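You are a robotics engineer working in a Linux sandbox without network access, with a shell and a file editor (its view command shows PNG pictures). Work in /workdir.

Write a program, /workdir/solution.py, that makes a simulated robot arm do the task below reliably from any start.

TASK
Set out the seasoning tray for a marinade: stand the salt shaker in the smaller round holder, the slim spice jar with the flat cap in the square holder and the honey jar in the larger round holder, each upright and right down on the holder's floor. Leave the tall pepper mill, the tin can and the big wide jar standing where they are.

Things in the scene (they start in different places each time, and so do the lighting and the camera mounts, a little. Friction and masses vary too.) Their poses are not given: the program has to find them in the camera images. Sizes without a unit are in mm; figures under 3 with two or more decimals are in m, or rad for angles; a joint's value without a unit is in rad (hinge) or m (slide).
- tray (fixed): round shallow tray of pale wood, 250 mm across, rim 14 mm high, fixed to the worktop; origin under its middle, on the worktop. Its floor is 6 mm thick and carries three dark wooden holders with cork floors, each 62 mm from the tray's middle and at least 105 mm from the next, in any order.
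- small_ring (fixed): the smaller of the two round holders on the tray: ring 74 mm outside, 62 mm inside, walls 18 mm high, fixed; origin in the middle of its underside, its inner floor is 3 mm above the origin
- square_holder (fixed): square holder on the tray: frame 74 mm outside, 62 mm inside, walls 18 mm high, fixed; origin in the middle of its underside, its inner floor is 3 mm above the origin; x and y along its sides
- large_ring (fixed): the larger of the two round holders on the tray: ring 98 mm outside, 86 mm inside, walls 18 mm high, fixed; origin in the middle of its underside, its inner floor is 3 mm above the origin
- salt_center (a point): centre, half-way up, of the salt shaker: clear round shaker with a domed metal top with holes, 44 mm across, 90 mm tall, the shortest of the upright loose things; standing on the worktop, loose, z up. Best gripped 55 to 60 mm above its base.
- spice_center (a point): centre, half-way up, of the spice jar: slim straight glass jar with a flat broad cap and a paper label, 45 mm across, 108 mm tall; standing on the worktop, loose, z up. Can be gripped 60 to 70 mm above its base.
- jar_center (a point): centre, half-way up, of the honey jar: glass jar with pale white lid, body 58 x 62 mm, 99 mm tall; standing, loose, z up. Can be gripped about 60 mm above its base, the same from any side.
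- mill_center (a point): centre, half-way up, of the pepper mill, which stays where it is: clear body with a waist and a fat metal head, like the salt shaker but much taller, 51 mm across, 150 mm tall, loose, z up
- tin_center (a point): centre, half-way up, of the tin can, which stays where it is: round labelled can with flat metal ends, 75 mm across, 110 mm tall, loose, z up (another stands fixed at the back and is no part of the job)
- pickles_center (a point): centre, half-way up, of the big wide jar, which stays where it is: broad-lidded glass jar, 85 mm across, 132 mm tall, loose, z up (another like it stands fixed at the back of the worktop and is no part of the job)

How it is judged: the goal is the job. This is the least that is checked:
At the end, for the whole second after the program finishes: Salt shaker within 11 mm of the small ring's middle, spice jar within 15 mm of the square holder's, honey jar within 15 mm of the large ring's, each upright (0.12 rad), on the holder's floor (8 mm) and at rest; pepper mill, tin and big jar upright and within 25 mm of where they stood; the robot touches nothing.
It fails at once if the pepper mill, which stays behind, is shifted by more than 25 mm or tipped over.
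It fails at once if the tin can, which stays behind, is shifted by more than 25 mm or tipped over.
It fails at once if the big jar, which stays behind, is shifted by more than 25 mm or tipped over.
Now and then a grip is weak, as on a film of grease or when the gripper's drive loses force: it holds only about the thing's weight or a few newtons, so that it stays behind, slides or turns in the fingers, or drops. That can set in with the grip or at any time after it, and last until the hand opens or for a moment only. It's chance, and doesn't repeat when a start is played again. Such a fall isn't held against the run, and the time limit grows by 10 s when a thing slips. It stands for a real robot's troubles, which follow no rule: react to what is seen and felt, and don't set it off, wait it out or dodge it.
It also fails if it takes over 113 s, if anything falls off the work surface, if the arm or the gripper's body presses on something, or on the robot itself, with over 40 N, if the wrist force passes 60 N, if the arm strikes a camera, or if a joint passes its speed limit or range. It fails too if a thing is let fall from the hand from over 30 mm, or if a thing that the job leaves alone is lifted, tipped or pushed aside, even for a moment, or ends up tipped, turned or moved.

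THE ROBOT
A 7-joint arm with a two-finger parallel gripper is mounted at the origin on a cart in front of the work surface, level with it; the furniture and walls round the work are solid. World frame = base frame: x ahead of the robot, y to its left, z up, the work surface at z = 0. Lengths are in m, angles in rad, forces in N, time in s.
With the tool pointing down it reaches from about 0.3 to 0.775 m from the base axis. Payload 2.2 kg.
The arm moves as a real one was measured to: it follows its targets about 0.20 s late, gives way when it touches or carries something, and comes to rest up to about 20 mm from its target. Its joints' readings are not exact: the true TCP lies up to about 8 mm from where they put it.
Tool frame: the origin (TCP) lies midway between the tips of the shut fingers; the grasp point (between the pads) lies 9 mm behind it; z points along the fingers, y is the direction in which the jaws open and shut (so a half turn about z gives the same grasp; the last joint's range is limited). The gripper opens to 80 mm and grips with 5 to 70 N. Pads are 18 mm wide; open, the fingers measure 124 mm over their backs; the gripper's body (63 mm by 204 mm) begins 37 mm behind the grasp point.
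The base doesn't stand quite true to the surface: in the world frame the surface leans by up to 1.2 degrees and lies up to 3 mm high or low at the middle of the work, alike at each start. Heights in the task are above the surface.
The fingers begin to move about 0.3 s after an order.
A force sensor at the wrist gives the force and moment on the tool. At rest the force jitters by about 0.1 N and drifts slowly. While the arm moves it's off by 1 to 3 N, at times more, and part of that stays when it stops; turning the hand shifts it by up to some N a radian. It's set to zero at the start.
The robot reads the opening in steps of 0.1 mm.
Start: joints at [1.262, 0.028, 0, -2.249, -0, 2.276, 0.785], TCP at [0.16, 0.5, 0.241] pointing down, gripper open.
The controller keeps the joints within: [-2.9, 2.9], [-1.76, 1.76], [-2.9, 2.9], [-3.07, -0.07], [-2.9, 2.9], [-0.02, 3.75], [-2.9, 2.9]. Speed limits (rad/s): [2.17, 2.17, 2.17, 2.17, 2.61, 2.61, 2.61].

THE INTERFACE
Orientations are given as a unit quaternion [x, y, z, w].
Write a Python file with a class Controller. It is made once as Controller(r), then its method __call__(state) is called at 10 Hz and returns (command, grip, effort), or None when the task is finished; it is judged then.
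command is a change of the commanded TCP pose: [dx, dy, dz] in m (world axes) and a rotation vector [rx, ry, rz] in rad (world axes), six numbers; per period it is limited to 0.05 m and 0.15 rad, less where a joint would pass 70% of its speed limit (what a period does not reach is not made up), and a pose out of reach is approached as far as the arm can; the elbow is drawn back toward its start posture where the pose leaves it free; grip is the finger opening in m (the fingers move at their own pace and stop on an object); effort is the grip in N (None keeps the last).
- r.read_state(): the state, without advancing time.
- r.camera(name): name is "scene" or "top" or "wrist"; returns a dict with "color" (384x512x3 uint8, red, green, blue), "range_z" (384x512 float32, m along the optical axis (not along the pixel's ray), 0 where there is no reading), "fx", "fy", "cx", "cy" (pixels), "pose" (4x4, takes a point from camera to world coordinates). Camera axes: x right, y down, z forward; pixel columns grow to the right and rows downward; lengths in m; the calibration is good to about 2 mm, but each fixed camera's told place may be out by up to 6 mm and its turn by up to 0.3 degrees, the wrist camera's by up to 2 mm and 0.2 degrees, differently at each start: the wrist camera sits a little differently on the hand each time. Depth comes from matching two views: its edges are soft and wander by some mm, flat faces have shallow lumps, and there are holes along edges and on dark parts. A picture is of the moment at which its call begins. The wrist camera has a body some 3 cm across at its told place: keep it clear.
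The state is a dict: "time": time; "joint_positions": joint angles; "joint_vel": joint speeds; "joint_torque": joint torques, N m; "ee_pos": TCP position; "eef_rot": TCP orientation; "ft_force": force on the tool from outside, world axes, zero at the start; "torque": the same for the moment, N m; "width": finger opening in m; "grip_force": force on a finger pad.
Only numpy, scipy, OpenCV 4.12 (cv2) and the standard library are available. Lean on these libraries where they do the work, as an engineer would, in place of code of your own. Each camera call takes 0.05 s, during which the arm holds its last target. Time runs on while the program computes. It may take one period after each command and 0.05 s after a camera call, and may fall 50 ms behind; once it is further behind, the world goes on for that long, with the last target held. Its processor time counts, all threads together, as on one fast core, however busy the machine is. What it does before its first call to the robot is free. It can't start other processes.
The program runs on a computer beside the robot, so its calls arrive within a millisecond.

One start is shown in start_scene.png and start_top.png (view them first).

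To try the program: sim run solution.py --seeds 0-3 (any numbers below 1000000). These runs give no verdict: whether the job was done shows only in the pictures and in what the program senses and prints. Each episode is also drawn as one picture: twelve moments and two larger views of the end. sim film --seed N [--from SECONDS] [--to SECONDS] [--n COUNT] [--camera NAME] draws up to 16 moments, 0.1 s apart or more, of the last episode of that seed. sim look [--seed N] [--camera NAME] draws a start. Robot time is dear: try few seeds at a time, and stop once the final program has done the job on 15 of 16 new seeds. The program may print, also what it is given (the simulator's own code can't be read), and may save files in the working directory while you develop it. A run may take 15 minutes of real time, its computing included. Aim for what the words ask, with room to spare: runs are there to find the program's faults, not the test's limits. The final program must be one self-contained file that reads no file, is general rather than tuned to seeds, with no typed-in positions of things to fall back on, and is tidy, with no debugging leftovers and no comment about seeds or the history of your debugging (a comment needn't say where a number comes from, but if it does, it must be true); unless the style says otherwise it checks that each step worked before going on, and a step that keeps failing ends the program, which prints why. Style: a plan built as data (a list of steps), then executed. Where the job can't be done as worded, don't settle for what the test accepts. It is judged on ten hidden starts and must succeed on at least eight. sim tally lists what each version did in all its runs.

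View /workdir/start_scene.png

View /workdir/start_top.png

```bash
cd /workdir; ls -la; sim --help; sim run --help; sim look --help; sim film --help; nproc; python3 -V; python3 -c "import matplotlib"
```

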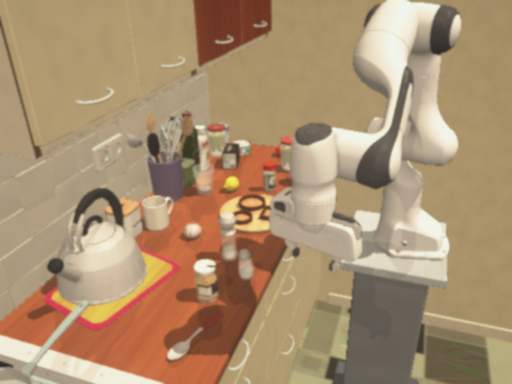

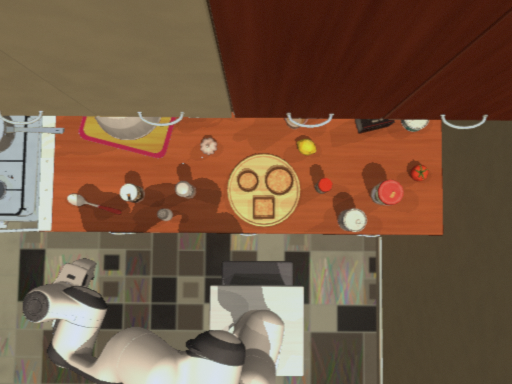

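```text
total 472
drwxr-xr-x  3 agent agent   4096 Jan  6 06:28 .
drwxr-xr-x 23 root  root    4096 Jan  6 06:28 ..
drwxr-xr-x  2 agent agent   4096 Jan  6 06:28 pics
-rw-r--r--  1 agent agent 208625 Jan  1  1970 start_scene.png
-rw-r--r--  1 agent agent 259592 Jan  1  1970 start_top.png
usage: sim [-h] {run,look,film,tally} ...

positional arguments:
  {run,look,film,tally}

options:
  -h, --help            show this help message and exit
usage: sim run [-h] [--seeds SEEDS] [--film] program

positional arguments:
  program

options:
  -h, --help     show this help message and exit
  --seeds SEEDS
  --film
usage: sim look [-h] [--seed SEED] [--camera CAMERA]

options:
  -h, --help       show this help message and exit
  --seed SEED
  --camera CAMERA
usage: sim film [-h] [--seed SEED] [--from START] [--to STOP] [--n N]
                [--camera CAMERA]

options:
  -h, --help       show this help message and exit
  --seed SEED
  --from START
  --to STOP
  --n N
  --camera CAMERA
4
Python 3.13.15
Traceback (most recent call last):
  File "<string>", line 1, in <module>
    import matplotlib
ModuleNotFoundError: No module named 'matplotlib'
```

```bash
cd /workdir; mkdir -p dev; cat > dev/dump.py <<'E'
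import numpy as np, pickle, time, os
class Controller:
    def __init__(s, r):
        s.r=r; s.n=0
    def __call__(s, st):
        d={'st':st}
        for c in ('scene','top','wrist'):
            d[c]=[s.r.camera(c) for i in range(3)]
        i=0
        while os.path.exists(f'/workdir/dev/d{i}.pkl'): i+=1
        pickle.dump(d,open(f'/workdir/dev/d{i}.pkl','wb'))
        print(i,st)
        for c in ('scene','top','wrist'):
            print(c,{k:v for k,v in d[c][0].items() if k not in('color','range_z')})
        return None
E
time sim run dev/dump.py --seeds 0-5; ls dev pics
```

```text
seed 0: ran (1.75 s)
  peaks (forces smoothed over 0.04 s; joint_speed as a share of its limit): {'wrist_N': 0.04, 'joint_speed': 0.0}
  printed:
    0 {'time': 0.0, 'joint_positions': array([ 1.26188609e+00,  3.07839087e-02,  1.26039963e-04, -2.25410592e+00,
           -3.18259621e-07,  2.27595792e+00,  7.85425737e-01]), 'joint_vel': array([-6.91297498e-04, -5.52458974e-04, -7.29940524e-04,  3.91760593e-04,
            4.03081725e-04,  1.06146724e-03, -6.35417743e-05]), 'joint_torque': array([-6.09087008e-04, -2.98458475e+01,  3.61625452e-02,  2.20861096e+01,
            4.79181637e-01,  2.62439318e+00,  5.67933500e-02]), 'ee_pos': array([0.15877   , 0.49773215, 0.23718381]), 'eef_rot': array([ 0.80743475,  0.58993997, -0.00360699,  0.0026333 ]), 'ft_force': array([0., 0., 0.]), 'torque': array([-0.00266923, -0.00172656, -0.00401494]), 'grip_force': 0.0, 'width': 0.08047599999999999}
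    scene {'fx': 457.6579564940724, 'fy': 457.6579564940724, 'cx': 258.29448272786095, 'cy': 194.4075816124173, 'pose': array([[-0.95460175, -0.13146972,  0.26730359,  0.01391803],
           [-0.29763437,  0.45775734, -0.83777801,  1.28606187],
           [-0.01221774, -0.8793031 , -0.47610586,  0.80115968],
           [ 0.        ,  0.        ,  0.        ,  1.        ]])}
    top {'fx': 462.6814794359606, 'fy': 462.6814794359606, 'cx': 259.1001665982493, 'cy': 191.42572517253183, 'pose': array([[ 0.00273041, -0.99870342,  0.05083328,  0.38555051],
           [-0.99984372, -0.00361436, -0.01730531,  0.04909258],
           [ 0.0174666 , -0.05077808, -0.99855721,  1.57236812],
           [ 0.        ,  0.        ,  0.        ,  1.        ]])}
    wrist {'fx': 335.41803551515716, 'fy': 335.41803551515716, 'cx': 252.51328060939332, 'cy': 192.34922549432002, 'pose': array([[ 9.52756735e-01, -2.83501208e-01, -1.09003067e-01,
             1.74887547e-01],
           [-3.03734311e-01, -8.89605347e-01, -3.41097927e-01,
             5.74263748e-01],
           [-2.68036924e-04,  3.58091319e-01, -9.33686530e-01,
             3.28497571e-01],
           [ 0.00000000e+00,  0.00000000e+00,  0.00000000e+00,
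             1.00000000e+00]])}
seed 1: ran (1.75 s)
  peaks (forces smoothed over 0.04 s; joint_speed as a share of its limit): {'wrist_N': 0.04, 'joint_speed': 0.0}
  printed:
    1 {'time': 0.0, 'joint_positions': array([ 1.26190255e+00,  3.07989883e-02,  1.03093010e-04, -2.25412230e+00,
            4.32987168e-06,  2.27600144e+00,  7.85393214e-01]), 'joint_vel': array([-0.00059363, -0.00030442,  0.00054431,  0.00096955,  0.00048692,
            0.0005545 ,  0.0001278 ]), 'joint_torque': array([-2.76344773e-06, -2.98413358e+01,  3.83314469e-02,  2.20914802e+01,
            4.83200534e-01,  2.62612596e+00,  5.67227101e-02]), 'ee_pos': array([0.15877323, 0.49773261, 0.23717263]), 'eef_rot': array([ 0.80742799,  0.58994928, -0.003603  ,  0.00262853]), 'ft_force': array([0., 0., 0.]), 'torque': array([ 0.00396198, -0.00906484,  0.00268192]), 'grip_force': 0.0, 'width': 0.08047599999999999}
    scene {'fx': 457.6579564940724, 'fy': 457.6579564940724, 'cx': 258.29448272786095, 'cy': 194.4075816124173, 'pose': array([[-0.94360452, -0.16368969,  0.28777804,  0.03010001],
           [-0.33102915,  0.4520396 , -0.8282994 ,  1.30448694],
           [ 0.005497  , -0.87684998, -0.48073267,  0.80345994],
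           [ 0.        ,  0.        ,  0.        ,  1.        ]])}
    top {'fx': 462.6814794359606, 'fy': 462.6814794359606, 'cx': 259.1001665982493, 'cy': 191.42572517253183, 'pose': array([[-0.01925673, -0.99938567,  0.02928234,  0.38530748],
           [-0.99959648,  0.01863257, -0.02144074,  0.0383308 ],
           [ 0.02088196, -0.0296834 , -0.9993412 ,  1.56805908],
           [ 0.        ,  0.        ,  0.        ,  1.        ]])}
    wrist {'fx': 335.41803551515716, 'fy': 335.41803551515716, 'cx': 252.51328060939332, 'cy': 192.34922549432002, 'pose': array([[ 9.52756735e-01, -2.83501208e-01, -1.09003067e-01,
             1.74887454e-01],
           [-3.03734311e-01, -8.89605347e-01, -3.41097927e-01,
             5.74263946e-01],
           [-2.68036924e-04,  3.58091319e-01, -9.33686530e-01,
             3.28498813e-01],
           [ 0.00000000e+00,  0.00000000e+00,  0.00000000e+00,
             1.00000000e+00]])}
seed 2: ran (1.75 s)
  peaks (forces smoothed over 0.04 s; joint_speed as a share of its limit): {'wrist_N': 0.04, 'joint_speed': 0.0}
  printed:
    3 {'time': 0.0, 'joint_positions': array([ 1.26192469e+00,  3.07995515e-02,  1.13675736e-04, -2.25410746e+00,
           -1.35719879e-05,  2.27601464e+00,  7.85404180e-01]), 'joint_vel': array([ 3.92934764e-04, -3.79412231e-05,  2.23447439e-04, -9.51515897e-05,
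            4.04470583e-04,  2.13713725e-04, -7.86502911e-05]), 'joint_torque': array([-6.90478417e-04, -2.98454770e+01,  3.15884694e-02,  2.20860604e+01,
            4.80417645e-01,  2.62469938e+00,  5.19133163e-02]), 'ee_pos': array([0.1587615 , 0.49774572, 0.23717986]), 'eef_rot': array([ 0.80741818,  0.58996281, -0.00358794,  0.00262585]), 'ft_force': array([0., 0., 0.]), 'torque': array([ 0.00099781,  0.00520565, -0.00283519]), 'grip_force': 0.0, 'width': 0.08047599999999999}
    scene {'fx': 457.6579564940724, 'fy': 457.6579564940724, 'cx': 258.29448272786095, 'cy': 194.4075816124173, 'pose': array([[-0.94545182, -0.16725825,  0.27954523,  0.00929076],
           [-0.32553114,  0.45278754, -0.83006802,  1.28590123],
           [ 0.01226112, -0.87579   , -0.48253658,  0.80977593],
           [ 0.        ,  0.        ,  0.        ,  1.        ]])}
    top {'fx': 462.6814794359606, 'fy': 462.6814794359606, 'cx': 259.1001665982493, 'cy': 191.42572517253183, 'pose': array([[-0.02941261, -0.99835995,  0.04911518,  0.37170625],
           [-0.999496  ,  0.02878785, -0.01337967,  0.03127513],
           [ 0.0119438 , -0.04948396, -0.9987035 ,  1.59710595],
           [ 0.        ,  0.        ,  0.        ,  1.        ]])}
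    wrist {'fx': 335.41803551515716, 'fy': 335.41803551515716, 'cx': 252.51328060939332, 'cy': 192.34922549432002, 'pose': array([[ 9.52756735e-01, -2.83501208e-01, -1.09003067e-01,
             1.74884313e-01],
           [-3.03734311e-01, -8.89605347e-01, -3.41097927e-01,
             5.74263590e-01],
           [-2.68036924e-04,  3.58091319e-01, -9.33686530e-01,
             3.28499108e-01],
           [ 0.00000000e+00,  0.00000000e+00,  0.00000000e+00,
             1.00000000e+00]])}
seed 3: ran (1.75 s)
  peaks (forces smoothed over 0.04 s; joint_speed as a share of its limit): {'wrist_N': 0.04, 'joint_speed': 0.0}
  printed:
    2 {'time': 0.0, 'joint_positions': array([ 1.26190874e+00,  3.07965908e-02,  9.72413014e-05, -2.25410933e+00,
            2.64755839e-05,  2.27599277e+00,  7.85409368e-01]), 'joint_vel': array([ 4.43058407e-05,  9.38746492e-05, -3.08609989e-04,  6.03540317e-05,
            8.08914850e-05, -3.58843838e-04, -1.65748174e-04]), 'joint_torque': array([ 3.88999503e-03, -2.98435504e+01,  3.39439381e-02,  2.20819401e+01,
            4.80300351e-01,  2.62731804e+00,  5.76643052e-02]), 'ee_pos': array([0.15877187, 0.49773686, 0.23717872]), 'eef_rot': array([ 0.80743692,  0.58993708, -0.00360518,  0.00261987]), 'ft_force': array([0., 0., 0.]), 'torque': array([-0.00263687, -0.00366573, -0.00560554]), 'grip_force': 0.0, 'width': 0.08047599999999999}
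    scene {'fx': 457.6579564940724, 'fy': 457.6579564940724, 'cx': 258.29448272786095, 'cy': 194.4075816124173, 'pose': array([[-0.94240215, -0.18250622,  0.28030282,  0.01886191],
           [-0.33325666,  0.4406618 , -0.83352095,  1.29764453],
           [ 0.02860402, -0.87892472, -0.47610204,  0.81380844],
           [ 0.        ,  0.        ,  0.        ,  1.        ]])}
    top {'fx': 462.6814794359606, 'fy': 462.6814794359606, 'cx': 259.1001665982493, 'cy': 191.42572517253183, 'pose': array([[-0.01249284, -0.99926941,  0.03611886,  0.38693417],
           [-0.99982394,  0.0119777 , -0.01444382,  0.03076623],
           [ 0.01400064, -0.03629294, -0.99924312,  1.59196367],
           [ 0.        ,  0.        ,  0.        ,  1.        ]])}
    wrist {'fx': 335.41803551515716, 'fy': 335.41803551515716, 'cx': 252.51328060939332, 'cy': 192.34922549432002, 'pose': array([[ 9.52756735e-01, -2.83501208e-01, -1.09003067e-01,
             1.74886453e-01],
           [-3.03734311e-01, -8.89605347e-01, -3.41097927e-01,
             5.74263774e-01],
           [-2.68036924e-04,  3.58091319e-01, -9.33686530e-01,
             3.28498554e-01],
           [ 0.00000000e+00,  0.00000000e+00,  0.00000000e+00,
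             1.00000000e+00]])}
seed 4: ran (1.75 s)
  peaks (forces smoothed over 0.04 s; joint_speed as a share of its limit): {'wrist_N': 0.04, 'joint_speed': 0.0}
  printed:
    5 {'time': 0.0, 'joint_positions': array([ 1.26190642e+00,  3.07996810e-02,  1.09029329e-04, -2.25409613e+00,
            7.76222681e-06,  2.27599165e+00,  7.85373662e-01]), 'joint_vel': array([-2.16513680e-04, -5.72442045e-04, -4.83427840e-04,  5.49277577e-04,
            3.37047333e-04, -8.62533793e-05, -1.67479867e-04]), 'joint_torque': array([ 9.28595885e-04, -2.98491283e+01,  3.22952446e-02,  2.20868877e+01,
            4.78247957e-01,  2.63063884e+00,  5.08203762e-02]), 'ee_pos': array([0.15877055, 0.49774238, 0.23718269]), 'eef_rot': array([ 0.80742002,  0.58996025, -0.00359751,  0.00262276]), 'ft_force': array([0., 0., 0.]), 'torque': array([ 0.01041182, -0.00747821,  0.01118111]), 'grip_force': 0.0, 'width': 0.08047599999999999}
    scene {'fx': 457.6579564940724, 'fy': 457.6579564940724, 'cx': 258.29448272786095, 'cy': 194.4075816124173, 'pose': array([[-0.94503537, -0.17206982,  0.278029  ,  0.02539985],
           [-0.32654003,  0.45318392, -0.82945521,  1.30863821],
           [ 0.01672594, -0.87465211, -0.48446252,  0.82507129],
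           [ 0.        ,  0.        ,  0.        ,  1.        ]])}
    top {'fx': 462.6814794359606, 'fy': 462.6814794359606, 'cx': 259.1001665982493, 'cy': 191.42572517253183, 'pose': array([[-0.03288523, -0.99808142,  0.05245988,  0.3874827 ],
           [-0.99921962,  0.03168299, -0.02358686,  0.03648259],
           [ 0.02187952, -0.0531946 , -0.99834444,  1.56467674],
           [ 0.        ,  0.        ,  0.        ,  1.        ]])}
    wrist {'fx': 335.41803551515716, 'fy': 335.41803551515716, 'cx': 252.51328060939332, 'cy': 192.34922549432002, 'pose': array([[ 9.52756735e-01, -2.83501208e-01, -1.09003067e-01,
             1.74888531e-01],
           [-3.03734311e-01, -8.89605347e-01, -3.41097927e-01,
             5.74264109e-01],
           [-2.68036924e-04,  3.58091319e-01, -9.33686530e-01,
             3.28498969e-01],
           [ 0.00000000e+00,  0.00000000e+00,  0.00000000e+00,
             1.00000000e+00]])}
seed 5: ran (1.75 s)
  peaks (forces smoothed over 0.04 s; joint_speed as a share of its limit): {'wrist_N': 0.04, 'joint_speed': 0.0}
  printed:
    4 {'time': 0.0, 'joint_positions': array([ 1.26190998e+00,  3.07822338e-02,  1.04750861e-04, -2.25413442e+00,
            1.08879788e-05,  2.27597097e+00,  7.85368678e-01]), 'joint_vel': array([-3.50998426e-04, -8.67889188e-04,  2.62933403e-05,  3.81348993e-04,
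            3.75288561e-04, -7.94827432e-04, -5.54713220e-04]), 'joint_torque': array([ 2.81038258e-03, -2.98502241e+01,  3.64302187e-02,  2.20798634e+01,
            4.77433824e-01,  2.62357893e+00,  5.86344752e-02]), 'ee_pos': array([0.15876497, 0.4977247 , 0.23717355]), 'eef_rot': array([ 0.80741929,  0.58996109, -0.00361493,  0.00263409]), 'ft_force': array([0., 0., 0.]), 'torque': array([-0.00087992,  0.00235526,  0.00377551]), 'grip_force': 0.0, 'width': 0.08047599999999999}
    scene {'fx': 457.6579564940724, 'fy': 457.6579564940724, 'cx': 258.29448272786095, 'cy': 194.4075816124173, 'pose': array([[-0.94326543, -0.15124336,  0.29559395,  0.02082528],
           [-0.33203629,  0.43366092, -0.83766945,  1.31373829],
           [-0.00149561, -0.88829255, -0.45927564,  0.8019484 ],
           [ 0.        ,  0.        ,  0.        ,  1.        ]])}
    top {'fx': 462.6814794359606, 'fy': 462.6814794359606, 'cx': 259.1001665982493, 'cy': 191.42572517253183, 'pose': array([[-0.0198358 , -0.99811764,  0.058032  ,  0.3620335 ],
           [-0.99963382,  0.01873048, -0.01952922,  0.03715388],
           [ 0.01840549, -0.05839813, -0.99812369,  1.59478977],
           [ 0.        ,  0.        ,  0.        ,  1.        ]])}
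    wrist {'fx': 335.41803551515716, 'fy': 335.41803551515716, 'cx': 252.51328060939332, 'cy': 192.34922549432002, 'pose': array([[ 9.52756735e-01, -2.83501208e-01, -1.09003067e-01,
             1.74884251e-01],
           [-3.03734311e-01, -8.89605347e-01, -3.41097927e-01,
             5.74263464e-01],
           [-2.68036924e-04,  3.58091319e-01, -9.33686530e-01,
             3.28498411e-01],
           [ 0.00000000e+00,  0.00000000e+00,  0.00000000e+00,
             1.00000000e+00]])}
6 run
dev:
d0.pkl
d1.pkl
d2.pkl
d3.pkl
d4.pkl
d5.pkl
dump.py

pics:

real	0m17.567s
user	0m0.027s
sys	0m0.004s
```

```bash
cd /workdir; cat > dev/v1.py <<'E'
import numpy as np, pickle, cv2
def cloud(c):
    z=c['range_z']; v,u=np.indices(z.shape)
    p=np.stack([(u-c['cx'])/c['fx']*z,(v-c['cy'])/c['fy']*z,z],-1)
    return p@c['pose'][:3,:3].T+c['pose'][:3,3]
rows=[]
for i in range(6):
    d=pickle.load(open(f'dev/d{i}.pkl','rb'))
    c=d['top'][0];P=cloud(c)
    h=cv2.applyColorMap(np.clip((P[...,2]+.02)/.2*255,0,255).astype(np.uint8),cv2.COLORMAP_TURBO); h[c['range_z']==0]=0
    rows.append(cv2.resize(np.hstack([c['color'][90:250,40:480,::-1],h[90:250,40:480]]),None,fx=2,fy=2,interpolation=cv2.INTER_CUBIC))
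    print(np.nanstd(np.array([x['range_z'] for x in d['top']]),0)[130:220,60:400].mean())
cv2.imwrite('dev/a.png',np.vstack(rows[:3]));cv2.imwrite('dev/b.png',np.vstack(rows[3:]))
cv2.imwrite('dev/c.png',np.vstack([np.hstack([pickle.load(open(f'dev/d{i}.pkl','rb'))[k][0]['color'][...,::-1] for i in range(3)]) for k in ('scene','wrist')]))
E
python3 dev/v1.py
```

View /workdir/dev/a.png

View /workdir/dev/b.png

View /workdir/dev/c.png

```text
0.015965873
0.016005062
0.0170516
0.016731739
0.01762671
0.017326346
```

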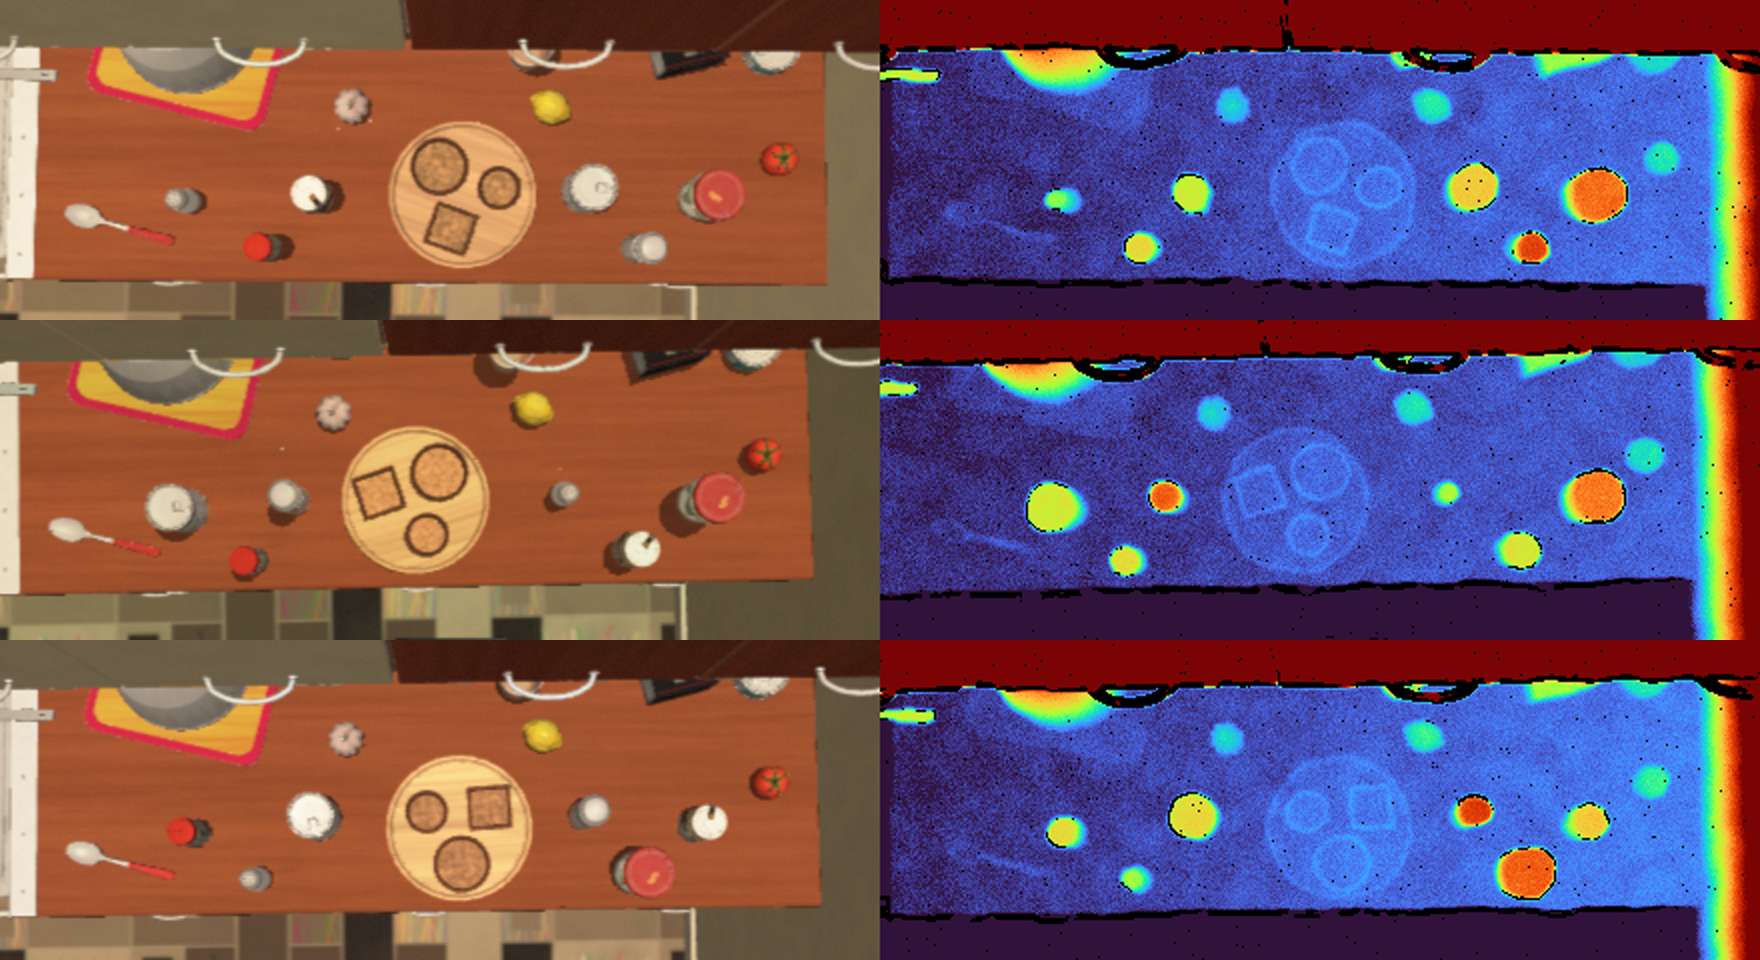

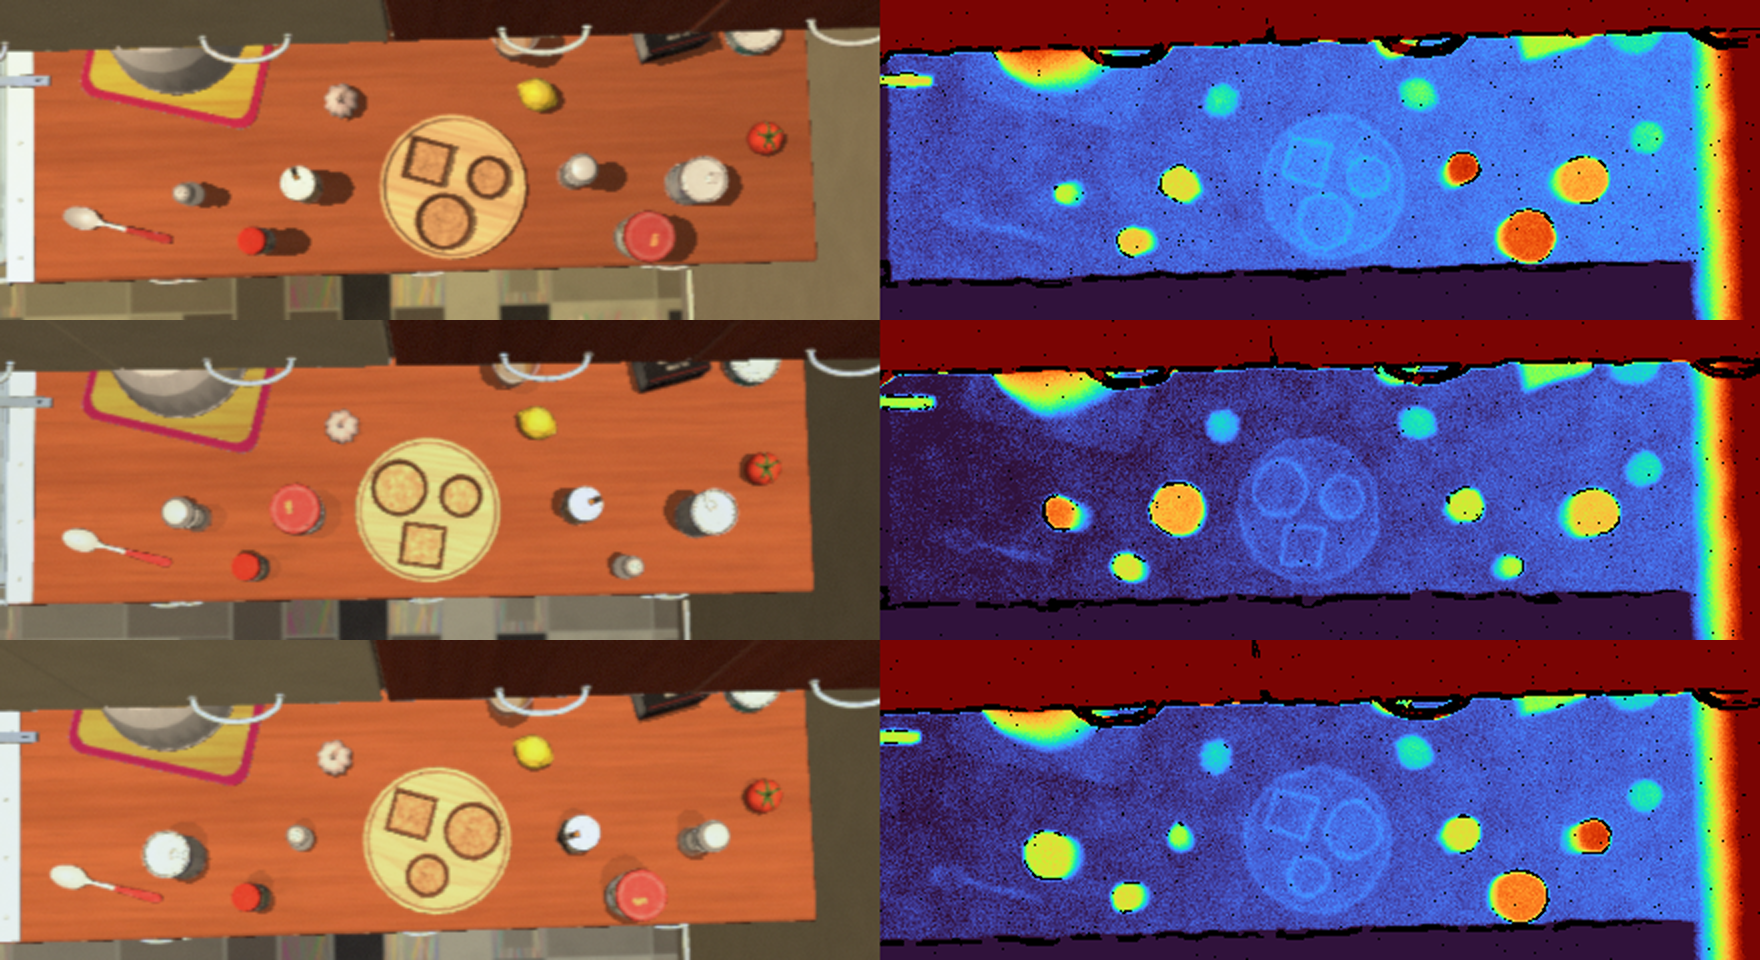

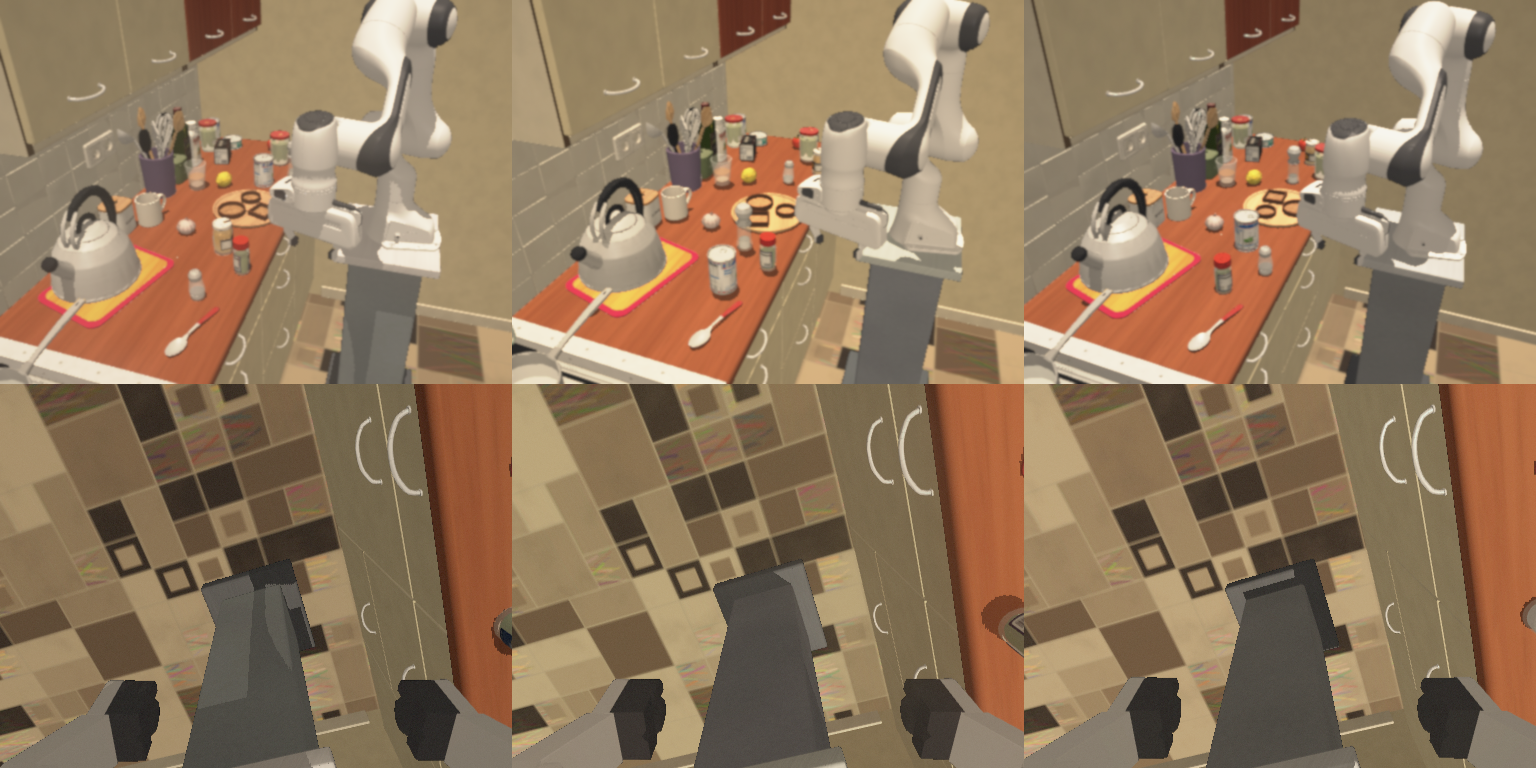

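```bash
cd /workdir; cat > dev/v2.py <<'E'
import numpy as np, pickle, cv2
from scipy import ndimage as ni
from scipy.spatial.transform import Rotation as R
np.set_printoptions(precision=4,suppress=True,linewidth=150)
def cloud(c):
    z=c['range_z']; v,u=np.indices(z.shape)
    p=np.stack([(u-c['cx'])/c['fx']*z,(v-c['cy'])/c['fy']*z,z],-1)
    P=p@c['pose'][:3,:3].T+c['pose'][:3,3]; P[z==0]=np.nan
    return P
for i in range(6):
    d=pickle.load(open(f'dev/d{i}.pkl','rb'))
    P=np.nanmedian([cloud(c) for c in d['top']],0)
    m=(abs(P[...,2])<.03)&(P[...,0]>.3)&(abs(P[...,1])<.55)
    q=P[m]
    for t in (.02,.01,.005,.004):
        a=np.linalg.lstsq(np.c_[q[:,:2]-[.5,0],np.ones(len(q))],q[:,2],rcond=None)[0]
        q=P[m]; e=q[:,2]-np.c_[q[:,:2]-[.5,0],np.ones(len(q))]@a; q=q[abs(e)<t]
    print(i,'plane',a,'x range',np.percentile(q[:,0],[.2,99.8]))
    H=P[...,2]-((P[...,:2]-[.5,0])@a[:2]+a[2])
    l,n=ni.label((H>.03)&(H<.25))
    for k in range(1,n+1):
        mm=l==k
        if mm.sum()<30: continue
        h=np.percentile(H[mm],85); t=mm&(H>h-.015)
        print('   ',np.median(P[t][:,:2],0),'h %.3f'%h,'d %.3f'%(2*np.sqrt(t.sum()/np.pi)*(1.57-h)/462),np.median(d['top'][0]['color'][t],0))
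st=d['st'];T=np.eye(4);T[:3,:3]=R.from_quat(st['eef_rot']).as_matrix();T[:3,3]=st['ee_pos'];print(T);print(np.linalg.inv(T)@d['wrist'][0]['pose'])
Q=np.vstack([cloud(d[k][0]).reshape(-1,3) for k in('scene','top')]);C=np.vstack([d[k][0]['color'].reshape(-1,3) for k in('scene','top')])
ok=np.isfinite(Q[:,0]);Q=Q[ok];C=C[ok]
def plot(a,b,sel,a0,b0):
    im=np.full((800,900,3),255,np.uint8);u=((Q[:,a]-a0)*500).astype(int);v=799-((Q[:,b]-b0)*500).astype(int);o=sel&(u>=0)&(u<900)&(v>=0)&(v<800)
    for g in np.arange(-1,1.6,.1):
        cv2.line(im,(int((g-a0)*500),0),(int((g-a0)*500),799),(220,220,220));cv2.line(im,(0,799-int((g-b0)*500)),(899,799-int((g-b0)*500)),(220,220,220))
        cv2.putText(im,'%.1f'%g,(int((g-a0)*500),790),0,.4,(0,0,0));cv2.putText(im,'%.1f'%g,(0,799-int((g-b0)*500)),0,.4,(0,0,0))
    im[v[o],u[o]]=C[o][:,::-1]*.7;return im
cv2.imwrite('dev/a.png',np.hstack([plot(0,2,(Q[:,1]>-.6)&(Q[:,1]<.7),-.3,-.2),plot(1,0,(Q[:,2]>-.03)&(Q[:,2]<.45),-.9,-.3)]))
E
python3 dev/v2.py 2>/dev/null
```

View /workdir/dev/a.png

```text
0 plane [-0.0042 -0.0155 -0.0025] x range [0.3368 0.7216]
    [0.6666 0.7499] h 0.099 d 0.062 [193.  177.5 155. ]
    [0.6908 0.4424] h 0.132 d 0.061 [161. 148. 130.]
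    [0.6831 0.3313] h 0.188 d 0.010 [108.   99.   86.5]
    [ 0.6869 -0.1119] h 0.098 d 0.013 [201.  150.5 111. ]
    [ 0.7008 -0.3838] h 0.080 d 0.053 [49. 32. 28.]
    [ 0.2698 -0.6375] h 0.220 d 0.145 [126. 109.  78.]
    [ 0.664  -0.6317] h 0.231 d 0.017 [126.5 109.5  80.5]
    [ 0.6283 -0.1632] h 0.052 d 0.051 [222. 183.  55.]
    [0.6277 0.1685] h 0.044 d 0.047 [200.  162.5 138.5]
    [ 0.5403 -0.5489] h 0.045 d 0.051 [181.  68.  39.]
    [ 0.4878 -0.2215] h 0.109 d 0.069 [228.  216.5 190. ]
    [ 0.4743 -0.4134] h 0.132 d 0.080 [199.  78.  65.]
    [0.4775 0.2285] h 0.099 d 0.053 [248. 238. 217.]
    [0.4681 0.4462] h 0.083 d 0.030 [182.5 165.5 144. ]
    [ 0.3925 -0.3051] h 0.146 d 0.041 [214.  196.5 172. ]
    [0.391  0.3086] h 0.109 d 0.042 [221.  58.  39.]
    [0.0411 0.0419] h 0.156 d 0.027 [120. 111.  99.]
1 plane [-0.0053 -0.0116 -0.0048] x range [0.33   0.7111]
    [ 0.6594 -0.6283] h 0.234 d 0.016 [91. 79. 56.]
    [ 0.692  -0.3647] h 0.086 d 0.039 [44. 30. 26.]
    [ 0.7015 -0.5131] h 0.059 d 0.022 [220.5 204.5 173.5]
    [ 0.2328 -0.6304] h 0.221 d 0.146 [91. 79. 56.]
    [ 0.6803 -0.1022] h 0.091 d 0.013 [189.5 158.5 116. ]
    [0.6793 0.4515] h 0.130 d 0.056 [145. 133. 115.]
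    [0.6563 0.7108] h 0.103 d 0.046 [182. 175. 150.]
    [ 0.6197 -0.1559] h 0.051 d 0.052 [217. 177.  50.]
    [0.6179 0.1765] h 0.044 d 0.047 [200.5 164.  137. ]
    [ 0.5339 -0.5397] h 0.047 d 0.054 [167.  68.  35.]
    [ 0.4613 -0.4282] h 0.132 d 0.078 [199.  77.  63.]
    [0.4732 0.2447] h 0.147 d 0.041 [214. 197. 169.]
    [0.4628 0.4307] h 0.107 d 0.074 [222. 207. 178.]
    [ 0.4747 -0.2025] h 0.085 d 0.029 [179. 164. 139.]
    [ 0.3793 -0.3152] h 0.098 d 0.055 [235. 230. 201.]
    [0.3755 0.3145] h 0.109 d 0.042 [205.  52.  34.]
    [0.0329 0.049 ] h 0.156 d 0.027 [104.  96.  84.]
2 plane [-0.0053 -0.0192  0.0001] x range [0.3334 0.7134]
    [ 0.7057 -0.5297] h 0.056 d 0.026 [212. 194. 171.]
    [ 0.666  -0.6401] h 0.228 d 0.015 [95.  82.5 61. ]
    [ 0.6961 -0.3795] h 0.082 d 0.044 [44.5 32.  29. ]
    [ 0.6705 -0.153 ] h 0.173 d 0.013 [171. 108.  80.]
    [ 0.2555 -0.6432] h 0.222 d 0.143 [96. 83. 61.]
    [0.68   0.4383] h 0.129 d 0.053 [161. 148. 133.]
    [0.66   0.7346] h 0.099 d 0.056 [190. 174. 155.]
    [ 0.6199 -0.1699] h 0.053 d 0.047 [224. 185.  55.]
    [0.6217 0.1619] h 0.045 d 0.045 [203. 168. 145.]
    [ 0.5404 -0.5522] h 0.048 d 0.050 [178.  71.  39.]
    [0.4863 0.212 ] h 0.108 d 0.068 [246.  237.  221.5]
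    [ 0.4875 -0.2344] h 0.148 d 0.042 [218.5 200.  179. ]
    [ 0.4719 -0.4272] h 0.101 d 0.053 [243. 232. 211.]
    [0.4637 0.4208] h 0.108 d 0.042 [213.  56.  38.]
    [ 0.3898 -0.3177] h 0.133 d 0.077 [206.  81.  69.]
    [0.388 0.313] h 0.085 d 0.031 [169. 155. 136.]
    [0.0332 0.0397] h 0.158 d 0.026 [107.  99.  90.]
    [-0.046  -0.0733] h 0.186 d 0.011 [221. 208. 192.]
3 plane [-0.0014 -0.013   0.0062] x range [0.3398 0.7252]
    [ 0.2485 -0.6337] h 0.221 d 0.143 [131. 112.  78.]
    [ 0.6733 -0.6272] h 0.231 d 0.016 [130. 111.  78.]
    [ 0.7029 -0.375 ] h 0.083 d 0.053 [47. 31. 27.]
    [ 0.711  -0.5331] h 0.048 d 0.043 [227. 211. 180.]
    [ 0.6794 -0.0943] h 0.139 d 0.012 [196. 158. 116.]
    [ 0.6871 -0.1339] h 0.150 d 0.010 [171. 123.  91.]
    [0.6904 0.4496] h 0.132 d 0.061 [158. 144. 125.]
    [0.6969 0.3496] h 0.106 d 0.010 [87.5 79.5 70. ]
    [0.6663 0.7493] h 0.096 d 0.058 [180. 186. 184.]
    [ 0.6273 -0.1616] h 0.055 d 0.047 [228.5 193.5  58. ]
    [0.6277 0.1703] h 0.047 d 0.044 [195. 160. 132.]
    [ 0.5438 -0.5455] h 0.046 d 0.049 [191.  74.  38.]
    [ 0.4916 -0.2149] h 0.145 d 0.040 [219. 202. 174.]
    [ 0.4714 -0.4139] h 0.109 d 0.070 [229. 215. 185.]
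    [0.4826 0.2372] h 0.098 d 0.052 [239.  239.  217.5]
    [0.4754 0.4244] h 0.087 d 0.029 [177. 159. 136.]
    [ 0.3817 -0.317 ] h 0.132 d 0.075 [211.  81.  66.]
    [0.3934 0.3085] h 0.108 d 0.041 [225.  58.  38.]
    [0.0465 0.0408] h 0.155 d 0.025 [90.  83.  72.5]
4 plane [-0.006  -0.0157 -0.0072] x range [0.3329 0.7222]
    [ 0.2488 -0.6375] h 0.221 d 0.142 [72. 62. 44.]
    [ 0.6687 -0.6322] h 0.220 d 0.014 [73. 62. 45.]
    [ 0.6752 -0.1191] h 0.205 d 0.009 [188. 160. 120.]
    [ 0.7001 -0.3827] h 0.078 d 0.056 [52. 35. 30.]
    [ 0.7055 -0.5414] h 0.042 d 0.049 [220. 226. 209.]
    [ 0.6816 -0.1197] h 0.091 d 0.016 [187. 161. 127.]
    [0.6885 0.4468] h 0.136 d 0.060 [181. 164. 144.]
    [0.7017 0.3151] h 0.114 d 0.013 [188. 156.  68.]
    [0.6633 0.743 ] h 0.096 d 0.061 [164. 173. 171.]
    [ 0.6208 -0.1627] h 0.053 d 0.050 [224. 205.  58.]
    [0.6231 0.1685] h 0.046 d 0.043 [222.  193.5 163. ]
    [ 0.5349 -0.5476] h 0.044 d 0.051 [184.  77.  40.]
    [0.4762 0.2344] h 0.131 d 0.075 [225.  92.  76.]
    [ 0.458  -0.4374] h 0.109 d 0.072 [223. 231. 225.]
    [ 0.4754 -0.2333] h 0.099 d 0.050 [224. 233. 240.]
    [0.4719 0.4185] h 0.146 d 0.043 [223. 225. 202.]
    [0.3851 0.3186] h 0.109 d 0.040 [225.  65.  41.]
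    [ 0.3734 -0.3074] h 0.087 d 0.028 [207. 197. 169.]
    [0.0388 0.0419] h 0.140 d 0.023 [81. 75. 67.]
5 plane [-0.0059 -0.0148 -0.0036] x range [0.3284 0.7066]
    [ 0.6965 -0.5054] h 0.056 d 0.025 [220.5 226.  210.5]
    [ 0.6528 -0.6283] h 0.238 d 0.015 [88. 76. 55.]
    [ 0.6878 -0.3757] h 0.083 d 0.044 [53. 36. 31.]
    [ 0.2595 -0.6333] h 0.221 d 0.143 [87. 75. 53.]
    [ 0.6667 -0.1127] h 0.128 d 0.011 [185.  160.5 131. ]
    [0.6782 0.4418] h 0.127 d 0.057 [184. 169. 147.]
    [0.6728 0.3342] h 0.113 d 0.009 [123. 118.  95.]
    [0.6568 0.7031] h 0.102 d 0.048 [170. 183. 190.]
    [ 0.6152 -0.1629] h 0.052 d 0.049 [229. 223.  63.]
    [0.62   0.1663] h 0.045 d 0.046 [227. 198. 166.]
    [ 0.5306 -0.545 ] h 0.046 d 0.051 [198.  83.  43.]
    [ 0.4744 -0.2273] h 0.100 d 0.051 [229. 238. 243.]
    [ 0.4612 -0.4209] h 0.148 d 0.043 [228. 234. 211.]
    [0.4839 0.2258] h 0.086 d 0.029 [210. 202. 174.]
    [0.46  0.429] h 0.108 d 0.071 [229. 238. 229.]
    [ 0.3713 -0.3066] h 0.131 d 0.074 [229.  98.  80.]
    [0.39   0.3069] h 0.106 d 0.042 [229.  68.  43.]
    [0.0311 0.0477] h 0.152 d 0.026 [93. 86. 77.]
[[ 0.3039  0.9527 -0.0027  0.1588]
 [ 0.9527 -0.3039 -0.0085  0.4977]
 [-0.0089 -0.     -1.      0.2372]
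 [ 0.      0.      0.      1.    ]]
[[ 0.0002 -0.9368 -0.3498  0.077 ]
 [ 1.      0.0002 -0.0002 -0.0079]
 [ 0.0003 -0.3498  0.9368 -0.092 ]
 [ 0.      0.      0.      1.    ]]
```

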